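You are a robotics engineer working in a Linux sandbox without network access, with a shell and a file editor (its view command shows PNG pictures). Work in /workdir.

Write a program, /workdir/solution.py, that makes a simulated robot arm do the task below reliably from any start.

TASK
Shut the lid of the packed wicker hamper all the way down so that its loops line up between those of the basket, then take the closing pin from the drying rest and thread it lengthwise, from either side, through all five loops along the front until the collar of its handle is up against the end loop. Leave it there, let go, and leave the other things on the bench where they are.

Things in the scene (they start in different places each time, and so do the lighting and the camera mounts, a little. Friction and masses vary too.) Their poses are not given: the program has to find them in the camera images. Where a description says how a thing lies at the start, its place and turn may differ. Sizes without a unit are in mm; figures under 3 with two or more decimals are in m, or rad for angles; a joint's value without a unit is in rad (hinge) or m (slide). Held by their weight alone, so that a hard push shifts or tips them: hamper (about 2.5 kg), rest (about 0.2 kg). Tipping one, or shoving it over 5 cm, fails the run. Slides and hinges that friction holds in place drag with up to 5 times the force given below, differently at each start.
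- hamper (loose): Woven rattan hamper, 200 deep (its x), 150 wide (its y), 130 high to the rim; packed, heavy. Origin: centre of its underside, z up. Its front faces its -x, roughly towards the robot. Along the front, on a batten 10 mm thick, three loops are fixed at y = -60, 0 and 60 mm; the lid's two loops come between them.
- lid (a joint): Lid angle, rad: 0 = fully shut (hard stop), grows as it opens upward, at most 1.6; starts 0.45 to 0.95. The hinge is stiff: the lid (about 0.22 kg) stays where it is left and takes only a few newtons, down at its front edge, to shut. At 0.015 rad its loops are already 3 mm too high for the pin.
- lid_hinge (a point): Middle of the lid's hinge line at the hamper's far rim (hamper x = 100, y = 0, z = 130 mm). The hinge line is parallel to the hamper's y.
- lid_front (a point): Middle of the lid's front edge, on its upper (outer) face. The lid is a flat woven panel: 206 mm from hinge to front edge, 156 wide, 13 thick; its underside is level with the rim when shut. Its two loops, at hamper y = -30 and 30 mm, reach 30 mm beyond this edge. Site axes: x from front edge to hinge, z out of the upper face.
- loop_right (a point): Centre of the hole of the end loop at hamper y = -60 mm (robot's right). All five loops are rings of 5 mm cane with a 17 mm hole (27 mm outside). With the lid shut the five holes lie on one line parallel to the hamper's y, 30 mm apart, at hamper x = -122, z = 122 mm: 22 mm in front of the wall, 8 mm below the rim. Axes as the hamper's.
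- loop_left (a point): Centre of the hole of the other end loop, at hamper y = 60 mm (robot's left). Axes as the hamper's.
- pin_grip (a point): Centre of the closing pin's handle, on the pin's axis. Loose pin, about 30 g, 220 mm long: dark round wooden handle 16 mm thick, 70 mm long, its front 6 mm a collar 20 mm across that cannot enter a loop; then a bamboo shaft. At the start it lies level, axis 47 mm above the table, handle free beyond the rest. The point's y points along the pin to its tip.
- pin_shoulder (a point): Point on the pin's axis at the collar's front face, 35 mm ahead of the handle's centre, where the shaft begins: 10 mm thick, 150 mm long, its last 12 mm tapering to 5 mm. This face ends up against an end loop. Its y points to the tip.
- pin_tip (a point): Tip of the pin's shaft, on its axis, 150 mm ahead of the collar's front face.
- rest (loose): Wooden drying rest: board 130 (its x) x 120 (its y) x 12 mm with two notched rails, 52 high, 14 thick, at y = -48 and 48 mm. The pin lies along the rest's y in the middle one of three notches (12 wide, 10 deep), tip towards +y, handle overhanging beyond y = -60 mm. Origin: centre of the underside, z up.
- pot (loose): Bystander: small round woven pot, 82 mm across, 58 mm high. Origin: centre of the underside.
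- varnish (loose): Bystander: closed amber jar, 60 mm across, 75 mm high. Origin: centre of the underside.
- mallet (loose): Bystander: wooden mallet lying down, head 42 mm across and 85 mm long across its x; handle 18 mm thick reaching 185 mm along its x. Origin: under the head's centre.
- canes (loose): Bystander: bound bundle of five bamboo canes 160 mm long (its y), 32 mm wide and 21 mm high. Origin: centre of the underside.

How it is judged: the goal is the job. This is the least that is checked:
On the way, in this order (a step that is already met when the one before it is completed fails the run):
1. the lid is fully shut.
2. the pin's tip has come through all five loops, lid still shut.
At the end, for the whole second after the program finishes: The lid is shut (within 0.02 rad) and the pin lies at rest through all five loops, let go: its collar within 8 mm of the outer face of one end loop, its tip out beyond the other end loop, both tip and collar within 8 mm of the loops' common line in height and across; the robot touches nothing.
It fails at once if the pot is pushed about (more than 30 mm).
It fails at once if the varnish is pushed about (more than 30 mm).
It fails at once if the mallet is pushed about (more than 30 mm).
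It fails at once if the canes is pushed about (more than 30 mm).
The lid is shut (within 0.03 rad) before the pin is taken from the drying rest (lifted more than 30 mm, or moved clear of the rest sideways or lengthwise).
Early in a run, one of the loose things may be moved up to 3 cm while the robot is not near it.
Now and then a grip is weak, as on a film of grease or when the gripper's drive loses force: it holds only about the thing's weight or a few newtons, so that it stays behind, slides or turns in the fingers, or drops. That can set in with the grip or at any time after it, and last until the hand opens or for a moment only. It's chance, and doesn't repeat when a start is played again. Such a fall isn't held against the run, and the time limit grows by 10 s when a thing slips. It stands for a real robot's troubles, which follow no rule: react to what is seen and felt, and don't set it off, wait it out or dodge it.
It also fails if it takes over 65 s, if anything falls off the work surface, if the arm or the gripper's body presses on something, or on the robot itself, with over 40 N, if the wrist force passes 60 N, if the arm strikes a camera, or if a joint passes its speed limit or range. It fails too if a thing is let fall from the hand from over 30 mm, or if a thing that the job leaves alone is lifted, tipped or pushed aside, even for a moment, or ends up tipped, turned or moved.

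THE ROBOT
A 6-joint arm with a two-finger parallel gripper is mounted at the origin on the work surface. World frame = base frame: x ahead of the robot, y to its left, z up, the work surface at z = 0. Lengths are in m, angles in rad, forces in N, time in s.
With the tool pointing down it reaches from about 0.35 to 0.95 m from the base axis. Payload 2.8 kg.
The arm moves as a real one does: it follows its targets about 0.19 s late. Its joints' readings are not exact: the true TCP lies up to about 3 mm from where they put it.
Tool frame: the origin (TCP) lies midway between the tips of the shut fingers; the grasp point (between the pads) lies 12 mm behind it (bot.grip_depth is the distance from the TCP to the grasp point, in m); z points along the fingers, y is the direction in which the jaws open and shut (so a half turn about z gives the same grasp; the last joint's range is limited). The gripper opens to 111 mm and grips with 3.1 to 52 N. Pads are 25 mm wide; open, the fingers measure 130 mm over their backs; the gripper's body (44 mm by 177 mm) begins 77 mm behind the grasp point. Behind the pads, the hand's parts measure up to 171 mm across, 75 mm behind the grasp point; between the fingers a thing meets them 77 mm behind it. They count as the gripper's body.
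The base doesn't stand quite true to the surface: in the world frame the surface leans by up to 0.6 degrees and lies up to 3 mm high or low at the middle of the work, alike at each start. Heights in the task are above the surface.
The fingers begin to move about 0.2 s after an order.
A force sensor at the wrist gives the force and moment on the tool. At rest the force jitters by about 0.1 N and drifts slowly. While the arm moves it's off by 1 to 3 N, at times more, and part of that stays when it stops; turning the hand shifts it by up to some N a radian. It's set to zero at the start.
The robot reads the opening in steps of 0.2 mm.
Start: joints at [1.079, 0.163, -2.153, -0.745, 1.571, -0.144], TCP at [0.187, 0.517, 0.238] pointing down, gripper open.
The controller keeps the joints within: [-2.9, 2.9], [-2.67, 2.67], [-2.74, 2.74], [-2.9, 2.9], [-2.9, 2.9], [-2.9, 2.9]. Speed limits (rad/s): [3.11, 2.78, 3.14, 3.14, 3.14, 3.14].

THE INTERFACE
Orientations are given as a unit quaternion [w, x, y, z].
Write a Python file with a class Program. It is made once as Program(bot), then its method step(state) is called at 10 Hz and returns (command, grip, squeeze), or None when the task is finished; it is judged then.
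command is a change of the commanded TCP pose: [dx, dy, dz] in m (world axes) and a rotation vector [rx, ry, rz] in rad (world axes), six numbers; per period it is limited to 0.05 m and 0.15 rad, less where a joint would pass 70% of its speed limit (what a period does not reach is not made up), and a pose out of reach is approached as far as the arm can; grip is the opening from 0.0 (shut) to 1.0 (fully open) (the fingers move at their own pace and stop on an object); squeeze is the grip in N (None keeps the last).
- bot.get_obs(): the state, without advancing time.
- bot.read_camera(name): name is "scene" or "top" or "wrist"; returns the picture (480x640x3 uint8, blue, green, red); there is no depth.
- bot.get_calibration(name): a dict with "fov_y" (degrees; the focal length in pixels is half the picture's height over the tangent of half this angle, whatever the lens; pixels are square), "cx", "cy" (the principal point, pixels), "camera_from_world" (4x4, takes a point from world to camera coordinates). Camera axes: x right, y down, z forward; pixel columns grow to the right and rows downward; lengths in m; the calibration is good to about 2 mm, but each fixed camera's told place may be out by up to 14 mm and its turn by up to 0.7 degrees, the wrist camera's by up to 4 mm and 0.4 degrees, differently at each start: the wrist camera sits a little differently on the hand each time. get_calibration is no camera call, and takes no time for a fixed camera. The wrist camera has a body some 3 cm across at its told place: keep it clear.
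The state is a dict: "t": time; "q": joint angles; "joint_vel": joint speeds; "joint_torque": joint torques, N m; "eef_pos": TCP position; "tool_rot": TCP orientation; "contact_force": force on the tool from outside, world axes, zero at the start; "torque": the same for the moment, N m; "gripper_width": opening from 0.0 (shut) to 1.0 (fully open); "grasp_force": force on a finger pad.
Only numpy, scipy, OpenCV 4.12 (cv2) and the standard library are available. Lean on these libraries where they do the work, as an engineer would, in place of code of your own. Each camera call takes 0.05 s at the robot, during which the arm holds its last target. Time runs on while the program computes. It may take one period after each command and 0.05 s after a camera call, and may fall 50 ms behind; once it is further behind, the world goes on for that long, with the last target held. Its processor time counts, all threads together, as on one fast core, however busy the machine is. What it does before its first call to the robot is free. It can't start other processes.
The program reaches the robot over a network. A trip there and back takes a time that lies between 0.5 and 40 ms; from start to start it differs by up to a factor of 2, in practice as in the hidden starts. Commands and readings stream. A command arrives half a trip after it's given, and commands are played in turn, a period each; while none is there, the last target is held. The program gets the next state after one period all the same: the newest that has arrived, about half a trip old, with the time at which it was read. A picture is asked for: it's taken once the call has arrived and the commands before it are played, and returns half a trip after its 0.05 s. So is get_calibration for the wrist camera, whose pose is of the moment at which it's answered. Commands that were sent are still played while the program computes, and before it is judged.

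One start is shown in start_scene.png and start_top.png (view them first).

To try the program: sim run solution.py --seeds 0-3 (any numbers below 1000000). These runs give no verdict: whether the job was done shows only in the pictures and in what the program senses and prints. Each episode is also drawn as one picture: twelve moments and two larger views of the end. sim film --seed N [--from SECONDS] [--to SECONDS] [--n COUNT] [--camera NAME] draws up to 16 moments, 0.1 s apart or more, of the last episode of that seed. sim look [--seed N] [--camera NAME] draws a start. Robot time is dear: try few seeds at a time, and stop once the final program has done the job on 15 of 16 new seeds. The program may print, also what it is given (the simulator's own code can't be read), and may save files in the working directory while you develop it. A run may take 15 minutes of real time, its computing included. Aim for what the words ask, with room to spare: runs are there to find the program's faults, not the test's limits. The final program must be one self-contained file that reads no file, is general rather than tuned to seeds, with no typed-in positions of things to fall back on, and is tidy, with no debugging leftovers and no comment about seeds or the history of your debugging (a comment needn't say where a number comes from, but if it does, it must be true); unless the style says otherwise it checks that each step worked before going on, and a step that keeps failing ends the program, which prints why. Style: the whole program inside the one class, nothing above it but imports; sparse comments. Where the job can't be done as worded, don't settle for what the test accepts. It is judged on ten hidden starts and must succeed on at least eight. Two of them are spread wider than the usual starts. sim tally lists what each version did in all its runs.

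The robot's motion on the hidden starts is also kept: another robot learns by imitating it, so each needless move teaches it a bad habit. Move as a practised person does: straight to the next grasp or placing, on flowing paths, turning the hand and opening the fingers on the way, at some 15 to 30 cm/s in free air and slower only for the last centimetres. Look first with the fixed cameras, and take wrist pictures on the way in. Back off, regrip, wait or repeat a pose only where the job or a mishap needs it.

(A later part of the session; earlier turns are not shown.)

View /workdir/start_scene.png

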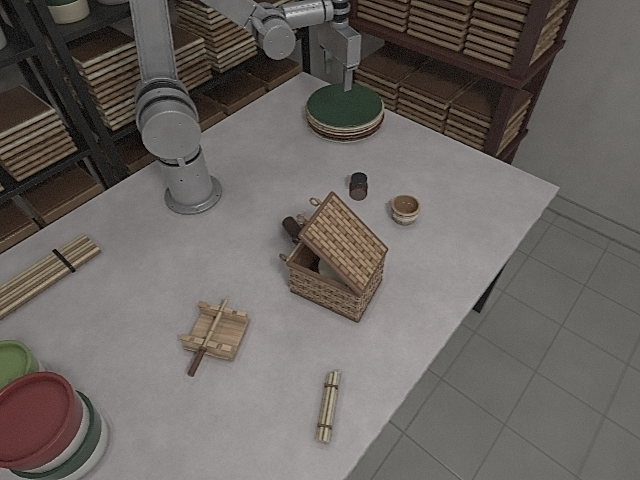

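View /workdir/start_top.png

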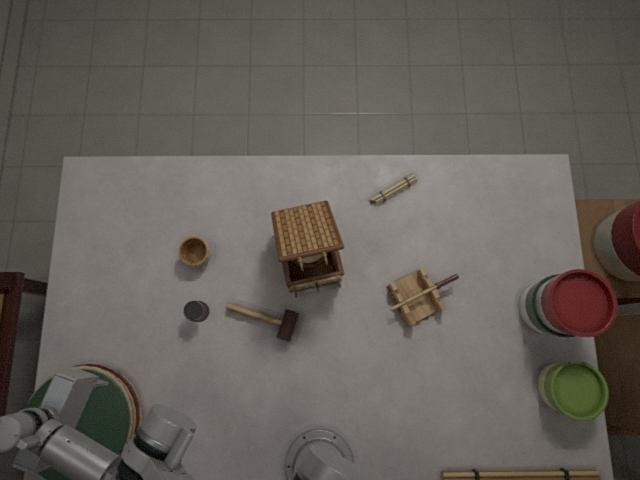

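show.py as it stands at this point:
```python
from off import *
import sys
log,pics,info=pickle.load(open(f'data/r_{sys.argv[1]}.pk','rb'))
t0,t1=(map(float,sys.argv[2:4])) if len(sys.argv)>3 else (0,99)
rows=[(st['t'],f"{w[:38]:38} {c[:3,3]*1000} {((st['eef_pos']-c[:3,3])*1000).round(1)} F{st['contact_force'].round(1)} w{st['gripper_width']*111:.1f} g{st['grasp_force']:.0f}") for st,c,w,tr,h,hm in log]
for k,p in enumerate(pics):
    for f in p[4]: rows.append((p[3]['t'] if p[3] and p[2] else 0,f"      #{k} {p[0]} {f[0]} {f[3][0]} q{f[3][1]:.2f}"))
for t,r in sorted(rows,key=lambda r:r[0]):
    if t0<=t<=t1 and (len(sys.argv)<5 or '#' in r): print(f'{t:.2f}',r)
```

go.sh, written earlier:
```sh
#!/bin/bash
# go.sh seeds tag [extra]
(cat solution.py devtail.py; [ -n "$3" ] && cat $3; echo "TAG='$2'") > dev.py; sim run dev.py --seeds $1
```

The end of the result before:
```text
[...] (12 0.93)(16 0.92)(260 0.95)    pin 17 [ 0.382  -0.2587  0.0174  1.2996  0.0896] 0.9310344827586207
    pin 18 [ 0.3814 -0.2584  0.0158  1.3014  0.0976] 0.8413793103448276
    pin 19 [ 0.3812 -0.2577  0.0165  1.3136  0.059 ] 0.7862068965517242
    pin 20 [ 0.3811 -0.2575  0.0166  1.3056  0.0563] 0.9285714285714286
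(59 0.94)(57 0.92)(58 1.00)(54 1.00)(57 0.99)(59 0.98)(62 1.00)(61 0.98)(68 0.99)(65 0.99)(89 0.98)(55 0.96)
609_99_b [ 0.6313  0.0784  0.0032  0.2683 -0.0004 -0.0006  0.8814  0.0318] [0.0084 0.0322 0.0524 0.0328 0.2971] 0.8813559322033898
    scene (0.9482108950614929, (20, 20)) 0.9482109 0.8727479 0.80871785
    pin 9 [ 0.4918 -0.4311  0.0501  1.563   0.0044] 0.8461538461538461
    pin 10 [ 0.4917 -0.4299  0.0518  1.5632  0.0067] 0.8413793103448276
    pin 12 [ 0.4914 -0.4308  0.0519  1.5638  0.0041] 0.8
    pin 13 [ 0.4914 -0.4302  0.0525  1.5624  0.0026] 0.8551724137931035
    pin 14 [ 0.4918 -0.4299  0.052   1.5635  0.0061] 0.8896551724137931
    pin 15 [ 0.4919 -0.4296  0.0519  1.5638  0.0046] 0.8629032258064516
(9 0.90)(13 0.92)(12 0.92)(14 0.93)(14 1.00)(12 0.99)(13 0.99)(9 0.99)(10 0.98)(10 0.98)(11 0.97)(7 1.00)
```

```bash
cd /workdir; rm data/ex*; mkdir -p old; mv data/r_* old; ./go.sh 5-6 c; ./go.sh 0 c; for f in data/r_*_c.pk; do n=${f:7:-3}; echo $n; python3 show.py $n 1.9 6.3; done
```

```text
seed 5: ran (17.07 s, 0.16 s of it while the program computed)
  peaks (forces smoothed over 0.04 s; joint_speed as a share of its limit): {'wrist_N': 24.97, 'joint_speed': 0.27}
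  printed:
    Done at 15.7 s
    file 566_83_c hamper [ 0.5414  0.0974  0.0041 -0.1327  0.     -0.    ] pin in hamper [-122.1295  -62.9113  119.667  -120.7719   87.0825  119.7146] roll 0
seed 6: ran (17.29 s, 0.1 s of it while the program computed)
  peaks (forces smoothed over 0.04 s; joint_speed as a share of its limit): {'wrist_N': 27.3, 'joint_speed': 0.24}
  printed:
    Done at 16.0 s
    file 572_176_c hamper [ 0.5931  0.1712  0.0031 -0.1003  0.     -0.001 ] pin in hamper [-121.475   -63.3017  119.5727 -120.379    86.6941  119.3044] roll 0
seed 5 drawn, picture: /workdir/pics/film_19_5.png
seed 6 drawn, picture: /workdir/pics/film_19_6.png
2 run
seed 0: ran (17.92 s, 0.12 s of it while the program computed)
  peaks (forces smoothed over 0.04 s; joint_speed as a share of its limit): {'wrist_N': 25.93, 'joint_speed': 0.34}
  printed:
    Done at 16.6 s
    file 589_98_c hamper [ 0.5875  0.0759  0.0032 -0.3164  0.     -0.0007] pin in hamper [-122.2011  -63.0104  119.9054 -121.9152   86.9893  119.8331] roll 0
seed 0 drawn, picture: /workdir/pics/film_20_0.png
1 run
566_83_c
1.92       #3 wrist <genexpr> [ 0.5647  0.0847  0.0003 -0.1388  0.5296  0.0003] q0.86
2.02 shut_lid/reach                         [515.4747 182.2023 288.3338] [-48.2  49.1  -4. ] F[ 0.9 -0.3  1.5] w0.4 g0
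2.12 shut_lid/swing_lid/reach               [526.6781 163.3403 287.1451] [-44.4  52.6  -0.4] F[ 0.4 -0.1  0.1] w0.4 g0
2.22 shut_lid/swing_lid/reach               [532.3491 144.6449 282.9348] [-32.5  53.9   6.9] F[0.7 0.8 0.2] w0.4 g0
2.27       #4 wrist <genexpr> [ 0.5683  0.0852  0.0017 -0.131   0.5295  0.0009] q0.65
2.38 shut_lid/swing_lid/reach               [538.02   125.9495 278.7246] [-17.9  46.1  10.9] F[-0.4 -0.2  1.3] w0.4 g0
2.48 shut_lid/swing_lid/reach               [543.6909 107.2541 274.5143] [-18.1  50.6  12.1] F[ 0.1 -1.2  0.2] w0.4 g0
2.58 shut_lid/swing_lid/reach               [545.1242  90.6946 268.4707] [-13.7  50.5  15.6] F[ 1.2 -1.3  0.6] w0.4 g0
2.62       #5 wrist <genexpr> [ 0.5673  0.086   0.0038 -0.1339  0.4695  0.0017] q0.71
2.62       #5 wrist <genexpr> [ 0.5673  0.086   0.0038 -0.1339  0.4697  0.0016] q0.71
2.73 shut_lid/swing_lid/reach               [546.343   76.6138 263.3317] [-5.1 40.1 17.8] F[-0.   0.7  0.2] w0.4 g0
2.83 shut_lid/swing_lid                     [540.4015  73.3771 255.7585] [ 4.7 29.6 21.4] F[ 0.6 -0.7  0.7] w0.4 g0
2.88       #6 wrist <genexpr> [ 0.5674  0.0858  0.0041 -0.1382  0.4677  0.0016] q0.93
2.98 shut_lid/swing_lid                     [533.4567  72.3115 247.1645] [12.5 11.2 20. ] F[ 1.7 -1.5  0.4] w0.4 g0
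3.08 shut_lid/swing_lid                     [526.0442  71.8456 237.4524] [17.7  5.4 23.7] F[ 0.3  0.1 -0.4] w0.4 g0
3.13       #7 wrist <genexpr> [ 0.5667  0.0849  0.0035 -0.1388  0.4701 -0.0023] q0.91
3.23 shut_lid/swing_lid                     [519.3761  72.0262 227.575 ] [16.3  1.6 23.2] F[ 1.  -0.4  1. ] w0.4 g0
3.33 shut_lid/swing_lid                     [513.42    72.4828 217.4205] [17.7  0.5 27.4] F[-0.4 -0.8  2.1] w0.4 g0
3.43 shut_lid/swing_lid                     [508.1726  73.028  206.9573] [16.7 -0.3 28.9] F[-1.1 -0.8  0.2] w0.4 g0
3.53 shut_lid/swing_lid                     [503.6436  73.5667 196.1945] [14.9 -0.8 29.9] F[-0.2 -0.4 -0.3] w0.4 g0
3.63 shut_lid/swing_lid                     [499.8473  74.05   185.1626] [14.  -0.9 31.9] F[-2.5  2.2  6.1] w0.4 g3
3.73 shut_lid/swing_lid                     [496.7983  74.4523 173.9036] [12.1 -0.9 32.8] F[-0.2  4.3  5.2] w0.4 g3
3.83 shut_lid/swing_lid                     [494.7229  74.7304 163.7257] [ 9.9 -1.1 32.2] F[-0.6  2.8  4.6] w0.4 g3
3.93 shut_lid/swing_lid                     [493.7004  74.8674 157.0505] [ 6.8 -1.2 27.3] F[-4.7 -0.2  8.2] w0.4 g3
4.03 shut_lid/swing_lid                     [493.1748  74.9379 152.6925] [ 4.6 -1.2 21. ] F[-1.8  1.7  7.7] w0.4 g3
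4.13 shut_lid/swing_lid                     [492.8921  74.9759 149.8534] [ 2.7 -1.2 14.5] F[-4.   5.   5.8] w0.4 g3
4.23 shut_lid/swing_lid                     [492.7874  74.9898 148.6623] [ 1.6 -1.2  9. ] F[-2.5  4.5  6.6] w0.4 g3
4.33 shut_lid/press_lid                     [492.7874  74.9898 147.6623] [ 0.9 -1.2  5.7] F[-2.4  4.9  6.6] w0.4 g3
4.43 shut_lid/press_lid                     [492.7874  74.9898 146.6623] [ 0.6 -1.2  4.2] F[-2.1  4.4  6.4] w0.4 g3
4.53 shut_lid/press_lid                     [492.7874  74.9898 145.6623] [ 0.5 -1.2  3.8] F[-3.4  3.4  6.2] w0.4 g3
4.63 shut_lid/press_lid                     [492.7874  74.9898 144.6623] [ 0.4 -1.2  3.7] F[-3.5  2.8  6. ] w0.4 g3
4.73 shut_lid/press_lid                     [492.7874  74.9898 143.6623] [ 0.3 -1.3  3.7] F[-4.2  3.   6.4] w0.4 g3
4.83 shut_lid/press_lid                     [492.7874  74.9898 142.6623] [ 0.3 -1.3  3.7] F[-4.   1.8  5.9] w0.4 g3
4.93 shut_lid/press_lid                     [492.7874  74.9898 141.6623] [ 0.3 -1.3  3.6] F[-5.3  1.9  6. ] w0.4 g3
5.03 shut_lid/press_lid                     [492.7874  74.9898 143.9392] [ 1.1 -1.4  1.2] F[-8.1 -0.5 16.9] w0.4 g8
5.13 pick_pin/reach                         [492.7874  74.9898 152.9392] [ 1.9 -1.4 -7.9] F[-8.9 -1.1 22.8] w0.4 g11
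5.18       #8 wrist measure_hamper [ 0.5414  0.0974  0.0041 -0.1327  0.0039 -0.    ] q0.84
5.33 pick_pin/reach                         [492.7874  74.9898 170.9392] [  1.9  -1.4 -25.9] F[-8.8 -1.1 22.6] w0.4 g11
5.43 pick_pin/reach                         [493.6034  68.0064 183.7103] [ -1.3   5.7 -38.5] F[ 4.5 -0.4  3.9] w0.4 g2
5.53 pick_pin/reach                         [495.2186  54.185  191.0454] [ -7.7  19.6 -40.4] F[ 0.3 -0.1 -2.5] w0.4 g0
5.63 pick_pin/reach                         [497.6147  33.6806 192.7363] [ -8.4  38.5 -26.8] F[-0.8  0.1 -0.3] w0.4 g0
5.73 pick_pin/reach                         [500.7071   7.2176 189.0671] [ -9.2  57.  -10.1] F[0.7 1.8 1.1] w8.0 g0
5.83 pick_pin/reach                         [503.7995 -19.2454 185.3979] [-9.9 68.3  0.5] F[-0.2 -0.1  2.6] w19.9 g0
5.93 pick_pin/reach                         [506.8919 -45.7085 181.7288] [-10.   73.6   6. ] F[-1.2  0.   1.4] w32.1 g0
6.03 pick_pin/reach                         [509.9843 -72.1715 178.0596] [-10.9  75.5   8.7] F[ 0.5 -0.7 -0.1] w37.4 g0
6.13 pick_pin/reach                         [513.0768 -98.6345 174.3904] [-12.   76.4   8.4] F[ 0.6  0.3 -0.5] w37.8 g0
6.23 pick_pin/reach                         [ 516.1692 -125.0975  170.7212] [-12.   76.8   8.1] F[-1.4  0.2 -0.3] w38.0 g0
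572_176_c
1.91 shut_lid/reach                         [545.613  279.2195 345.3746] [-61.   41.2 -13.9] F[-1.5  0.4  0.1] w0.4 g0
2.01 shut_lid/reach                         [568.108  264.1379 351.7913] [-62.9  43.1 -13.5] F[ 0.1  0.3 -1.2] w0.4 g0
2.06       #4 wrist <genexpr> [ 0.5757  0.1728  0.001  -0.0721  0.9518 -0.    ] q0.67
2.16 shut_lid/reach                         [589.0566 250.0932 357.7668] [-54.1  37.3 -11.1] F[0.3 0.7 0.3] w0.4 g0
2.26 shut_lid/swing_lid/reach               [603.9626 235.1064 357.204 ] [-51.9  40.6  -5.4] F[-1.3  0.3 -0.4] w0.4 g0
2.36 shut_lid/swing_lid/reach               [612.4535 219.4139 350.4468] [-40.6  43.3   7.7] F[-1.3  1.2  0.6] w0.4 g0
2.41       #5 wrist <genexpr> [ 0.5731  0.1728  0.0021 -0.0772  0.9019  0.0002] q0.59
2.41       #5 wrist <genexpr> [ 0.5735  0.1727  0.0014 -0.0758  0.9384 -0.0015] q0.71
2.51 shut_lid/swing_lid/reach               [615.4321 203.4963 338.7102] [-19.8  39.4  21.3] F[ 1.  -1.2  1.6] w0.4 g0
2.61 shut_lid/swing_lid/reach               [618.4107 187.5787 326.9736] [-14.5  43.   28.5] F[-0.   0.5  1.7] w0.4 g0
2.71 shut_lid/swing_lid/reach               [621.3657 172.596  316.0729] [-9.  43.7 34.5] F[ 0.6  0.9 -0.7] w0.4 g0
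2.77       #6 wrist <genexpr> [ 0.5737  0.172   0.0014 -0.0722  0.9393 -0.0026] q0.74
2.87 shut_lid/swing_lid/reach               [623.9058 159.7169 306.7027] [-6.3 34.2 26.9] F[-1.4 -0.4 -0.6] w0.4 g0
2.97 shut_lid/swing_lid                     [634.7288 153.1596 302.3898] [-14.6  29.5  22.7] F[-1.1 -0.5 -0.8] w0.4 g0
3.02       #7 wrist <genexpr> [ 0.5965  0.1703  0.0021 -0.0741  0.9414 -0.0046] q0.77
3.12 shut_lid/swing_lid                     [637.624  150.0678 299.4645] [-14.3  15.6  12.4] F[-0.5  0.4  0.2] w0.4 g0
3.22 shut_lid/swing_lid                     [635.5231 148.0381 296.7507] [-7.7 10.5  9.4] F[0.8 0.4 2. ] w0.4 g0
3.27       #8 wrist <genexpr> [ 0.5962  0.1691  0.0019 -0.0804  0.9424 -0.0085] q0.82
3.37 shut_lid/swing_lid                     [630.3799 147.3529 293.7855] [2.4 4.5 2.6] F[-0.5  0.6  0.2] w0.4 g0
3.47 shut_lid/swing_lid                     [622.966  147.3407 290.13  ] [12.2  2.7  6.2] F[-0.2  0.   0.5] w0.4 g0
3.52       #9 wrist <genexpr> [ 0.5961  0.169   0.002  -0.08    0.943  -0.0095] q0.79
3.62 shut_lid/swing_lid                     [613.8147 147.7712 285.3589] [20.5  0.8  8.7] F[-0.2 -0.4  0.5] w0.4 g0
3.72 shut_lid/swing_lid                     [604.0234 148.4046 279.598 ] [24.4 -0.3 10.5] F[-0.3  0.2 -0.4] w0.4 g0
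3.82 shut_lid/swing_lid                     [594.5293 149.0901 273.2007] [26.4 -1.8 14.4] F[ 0.  -0.8  0.3] w0.4 g0
3.92 shut_lid/swing_lid                     [585.4217 149.7824 266.178 ] [26.9 -3.4 18.1] F[ 0.1  0.9 -0.5] w0.4 g0
4.02 shut_lid/swing_lid                     [576.7666 150.4575 258.5516] [27.5 -4.7 21.3] F[4.1 1.9 2.6] w0.4 g2
4.12 shut_lid/swing_lid                     [568.6171 151.1015 250.3505] [27.2 -5.4 24. ] F[2.2 4.5 4.4] w0.4 g3
4.22 shut_lid/swing_lid                     [561.0187 151.706  241.6085] [25.9 -5.2 25.7] F[1.6 4.7 6.3] w0.4 g3
4.32 shut_lid/swing_lid                     [554.0117 152.2655 232.3635] [24.4 -5.2 27.3] F[0.2 2.8 7.3] w0.4 g3
4.42 shut_lid/swing_lid                     [547.6322 152.7758 222.6566] [22.7 -5.1 28.6] F[-1.8  2.8  6.8] w0.4 g3
4.52 shut_lid/swing_lid                     [541.9126 153.2339 212.5317] [21.  -5.  30.3] F[0.9 0.5 4.6] w0.4 g2
4.62 shut_lid/swing_lid                     [536.8817 153.637  202.0353] [19.6 -4.9 33.8] F[4.9 0.3 2.3] w0.4 g2
4.72 shut_lid/swing_lid                     [532.5648 153.983  191.216 ] [18.2 -4.8 37.3] F[3.5 0.1 3.6] w0.4 g2
4.82 shut_lid/swing_lid                     [528.9832 154.2701 180.1242] [16.1 -4.5 38.3] F[-1.5 -0.1  6.9] w0.4 g2
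4.92 shut_lid/swing_lid                     [526.1549 154.4968 168.8118] [13.7 -4.3 38.4] F[-2.   0.1  6.1] w0.4 g2
5.02 shut_lid/swing_lid                     [524.478  154.6313 159.8528] [11.3 -4.  36.4] F[-2.7  0.7  7. ] w0.4 g2
5.12 shut_lid/swing_lid                     [523.6417 154.6983 153.9868] [ 8.7 -3.7 31. ] F[-1.7 -0.7  5.1] w0.4 g2
5.22 shut_lid/swing_lid                     [523.2058 154.7333 150.16  ] [ 6.4 -3.5 24.2] F[-4.9  0.3  4.7] w0.4 g2
5.32 shut_lid/swing_lid                     [522.9682 154.7523 147.6679] [ 4.7 -3.4 18. ] F[-3.7  0.4  4.8] w0.4 g2
5.42 shut_lid/swing_lid                     [522.921  154.7561 147.1228] [ 3.7 -3.2 12.5] F[-3.6 -2.4  4.7] w0.4 g2
5.52 shut_lid/press_lid                     [522.921  154.7561 146.1228] [ 2.9 -2.8  8.8] F[ 0.2 -4.8  5.6] w0.4 g2
5.62 shut_lid/press_lid                     [522.921  154.7561 145.1228] [ 2.1 -1.5  6.2] F[ 1.8 -3.1  4.9] w0.4 g2
5.72 shut_lid/press_lid                     [522.921  154.7561 144.1228] [ 1.5 -0.5  5.2] F[ 1.6 -3.3  4.7] w0.4 g2
5.82 shut_lid/press_lid                     [522.921  154.7561 143.1228] [1.  0.1 4.7] F[ 1.  -3.5  4.6] w0.4 g2
5.92 shut_lid/press_lid                     [522.921  154.7561 142.1228] [0.7 0.4 4.3] F[ 1.8 -3.4  4.5] w0.4 g2
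6.02 shut_lid/press_lid                     [522.921  154.7561 141.1228] [0.6 0.5 4. ] F[ 1.9 -3.1  4.2] w0.4 g2
6.12 shut_lid/press_lid                     [522.921  154.7561 143.4427] [1.  0.7 1.2] F[-9.  -3.3 21.1] w0.4 g10
6.22 pick_pin/reach                         [522.921  154.7561 152.4427] [ 1.5  0.9 -7.9] F[-9.2 -2.8 25.5] w0.4 g13
6.27       #10 wrist measure_hamper [ 0.5931  0.1712  0.0031 -0.1003  0.0003 -0.001 ] q0.90
589_98_c
1.98 shut_lid/reach                         [543.6592 219.7062 334.6092] [-58.6  50.4 -11.7] F[-0.3 -1.  -0.1] w0.4 g0
2.02       #4 wrist <genexpr> [ 0.5926  0.0904  0.0001 -0.2921  0.9053 -0.0001] q0.70
2.12 shut_lid/reach                         [564.694  202.0759 340.1004] [-52.3  44.1  -9.9] F[-1.3  0.4  0.2] w0.4 g0
2.23 shut_lid/reach                         [585.7288 184.4456 345.5917] [-57.4  48.  -10.9] F[-1.6 -0.1  0.4] w0.4 g0
2.33 shut_lid/reach                         [604.8489 167.1898 351.2028] [-57.3  49.5 -10.6] F[-0.1  1.9  0.9] w0.4 g0
2.38       #5 wrist <genexpr> [ 0.5868  0.092   0.0015 -0.2869  0.9053  0.0003] q0.68
2.48 shut_lid/swing_lid/reach               [617.4079 149.809  350.6664] [-42.2  43.3  -3.7] F[-0.9  0.6 -0.4] w0.4 g0
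2.58 shut_lid/swing_lid/reach               [623.3041 132.5992 344.0949] [-33.1  47.    6.7] F[-1.   0.1  0.6] w0.4 g0
2.67 shut_lid/swing_lid/reach               [622.7619 116.0591 332.864 ] [-17.8  47.9  20.8] F[ 0.7  0.8 -0.1] w0.4 g0
2.73       #6 wrist <genexpr> [ 0.5875  0.0921  0.003  -0.29    0.8607  0.0009] q0.78
2.73       #6 wrist <genexpr> [ 0.5875  0.0921  0.003  -0.29    0.8609  0.0009] q0.78
2.83 shut_lid/swing_lid/reach               [622.2198  99.5191 321.6332] [-5.  40.3 25.2] F[ 0.2  1.  -0.3] w0.4 g0
2.93 shut_lid/swing_lid/reach               [621.722   84.3322 311.3212] [ 1.  43.1 32.5] F[0.7 1.2 1.3] w0.4 g0
3.03 shut_lid/swing_lid/reach               [621.1483  71.5518 302.2231] [ 2.5 40.8 31.9] F[ 0.7 -0.9  2.2] w0.4 g0
3.08       #7 wrist <genexpr> [ 0.5882  0.0921  0.0029 -0.2869  0.8541 -0.0028] q0.73
3.18 shut_lid/swing_lid                     [613.0826  68.9335 295.4189] [ 9.1 22.2 22.2] F[-0.3 -0.7 -0.8] w0.4 g0
3.28 shut_lid/swing_lid                     [612.8085  58.2179 293.1026] [ 9.  22.5 16.7] F[ 0.8 -0.5  0.1] w0.4 g0
3.33       #8 wrist <genexpr> [ 0.5906  0.0749  0.003  -0.29    0.8569 -0.0046] q0.77
3.43 shut_lid/swing_lid                     [610.365   53.5483 290.8376] [ 5.4 17.5  6.2] F[-0.6  0.4  0.4] w0.4 g0
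3.53 shut_lid/swing_lid                     [605.8057  51.3492 287.8197] [ 8.  13.9  4.8] F[ 0.6  0.5 -1.2] w0.4 g0
3.58       #9 wrist <genexpr> [ 0.5901  0.0734  0.0024 -0.2955  0.8571 -0.0085] q0.77
3.68 shut_lid/swing_lid                     [599.8266  51.3759 284.1534] [11.5  5.1  5.1] F[ 0.  -0.1  0. ] w0.4 g0
3.78 shut_lid/swing_lid                     [592.3167  52.5822 279.3899] [16.4  1.   9.2] F[ 0.2 -0.6  0.6] w0.4 g0
3.84       #10 wrist <genexpr> [ 0.5897  0.0732  0.0023 -0.2954  0.8581 -0.0092] q0.82
3.94 shut_lid/swing_lid                     [583.7484  54.6501 273.3377] [18.1 -2.4 12.4] F[-0.5  0.6 -0.7] w0.4 g0
4.04 shut_lid/swing_lid                     [574.9278  57.0645 266.2425] [22.2 -4.6 16.6] F[0.2 0.1 0.9] w0.4 g0
4.14 shut_lid/swing_lid                     [566.5905  59.4668 258.5698] [23.3 -6.7 19.1] F[ 0.1 -1.6 -0.5] w0.4 g0
4.24 shut_lid/swing_lid                     [558.7638  61.7811 250.3361] [23.7 -8.4 22. ] F[4.9 2.  4.1] w0.4 g2
4.34 shut_lid/swing_lid                     [551.4792  63.9642 241.569 ] [23.7 -9.8 25.3] F[2.7 2.9 4.6] w0.4 g3
4.44 shut_lid/swing_lid                     [544.7694  65.9893 232.3036] [22.3 -9.7 27. ] F[3.  3.2 5.3] w0.4 g3
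4.54 shut_lid/swing_lid                     [538.666   67.8382 222.5793] [20.7 -9.3 28.3] F[1.7 4.2 6. ] w0.4 g3
4.64 shut_lid/swing_lid                     [533.1985  69.4978 212.4395] [19.1 -8.9 30.5] F[6.5 1.3 1.8] w0.4 g2
4.74 shut_lid/swing_lid                     [528.3935  70.9579 201.9302] [17.7 -8.6 34.3] F[ 4.  -1.5  3.6] w0.4 g2
4.84 shut_lid/swing_lid                     [524.275   72.2102 191.1   ] [16.2 -8.1 36.9] F[ 1.6 -1.4  4.7] w0.4 g2
4.94 shut_lid/swing_lid                     [520.8631  73.248  179.9992] [14.1 -7.4 37.4] F[-1.4  0.1  7.5] w0.4 g3
5.04 shut_lid/swing_lid                     [518.1748  74.0658 168.6799] [12.  -6.7 37.8] F[-2.8 -0.7  5.9] w0.4 g3
5.14 shut_lid/swing_lid                     [516.6082  74.5424 159.8618] [ 9.6 -5.9 35.6] F[-4.9 -0.7  3.6] w0.4 g3
5.24 shut_lid/swing_lid                     [515.8256  74.7805 154.0892] [ 7.1 -5.1 30.2] F[-2.5 -0.9  6.3] w0.4 g3
5.34 shut_lid/swing_lid                     [515.417   74.9048 150.3236] [ 4.9 -4.4 23.3] F[-3.2  0.9  5.7] w0.4 g2
5.44 shut_lid/swing_lid                     [515.1939  74.9727 147.8715] [ 3.3 -4.  17.2] F[-4.   1.2  5.7] w0.4 g2
5.54 shut_lid/swing_lid                     [515.155   74.9846 147.401 ] [ 2.4 -3.7 11.9] F[-3.8  1.2  5.5] w0.4 g2
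5.64 shut_lid/press_lid                     [515.155   74.9846 146.401 ] [ 1.9 -3.5  9.1] F[-4.5 -0.1  4.9] w0.4 g2
5.74 shut_lid/press_lid                     [515.155   74.9846 145.401 ] [ 1.6 -3.1  7.7] F[-1.8 -4.2  5.3] w0.4 g2
5.84 shut_lid/press_lid                     [515.155   74.9846 144.401 ] [ 1.6 -2.1  6.6] F[-0.6 -4.2  4.3] w0.4 g2
5.94 shut_lid/press_lid                     [515.155   74.9846 143.401 ] [ 1.3 -1.1  5.5] F[ 1.  -3.6  4.6] w0.4 g2
6.04 shut_lid/press_lid                     [515.155   74.9846 142.401 ] [ 1.  -0.3  4.7] F[ 1.6 -3.3  4.5] w0.4 g2
6.14 shut_lid/press_lid                     [515.155   74.9846 141.401 ] [0.7 0.2 4.1] F[ 1.2 -3.2  4.4] w0.4 g2
6.24 shut_lid/press_lid                     [515.155   74.9846 143.7326] [1.1 0.4 1.2] F[-7.7 -1.5 19.8] w0.4 g10
```

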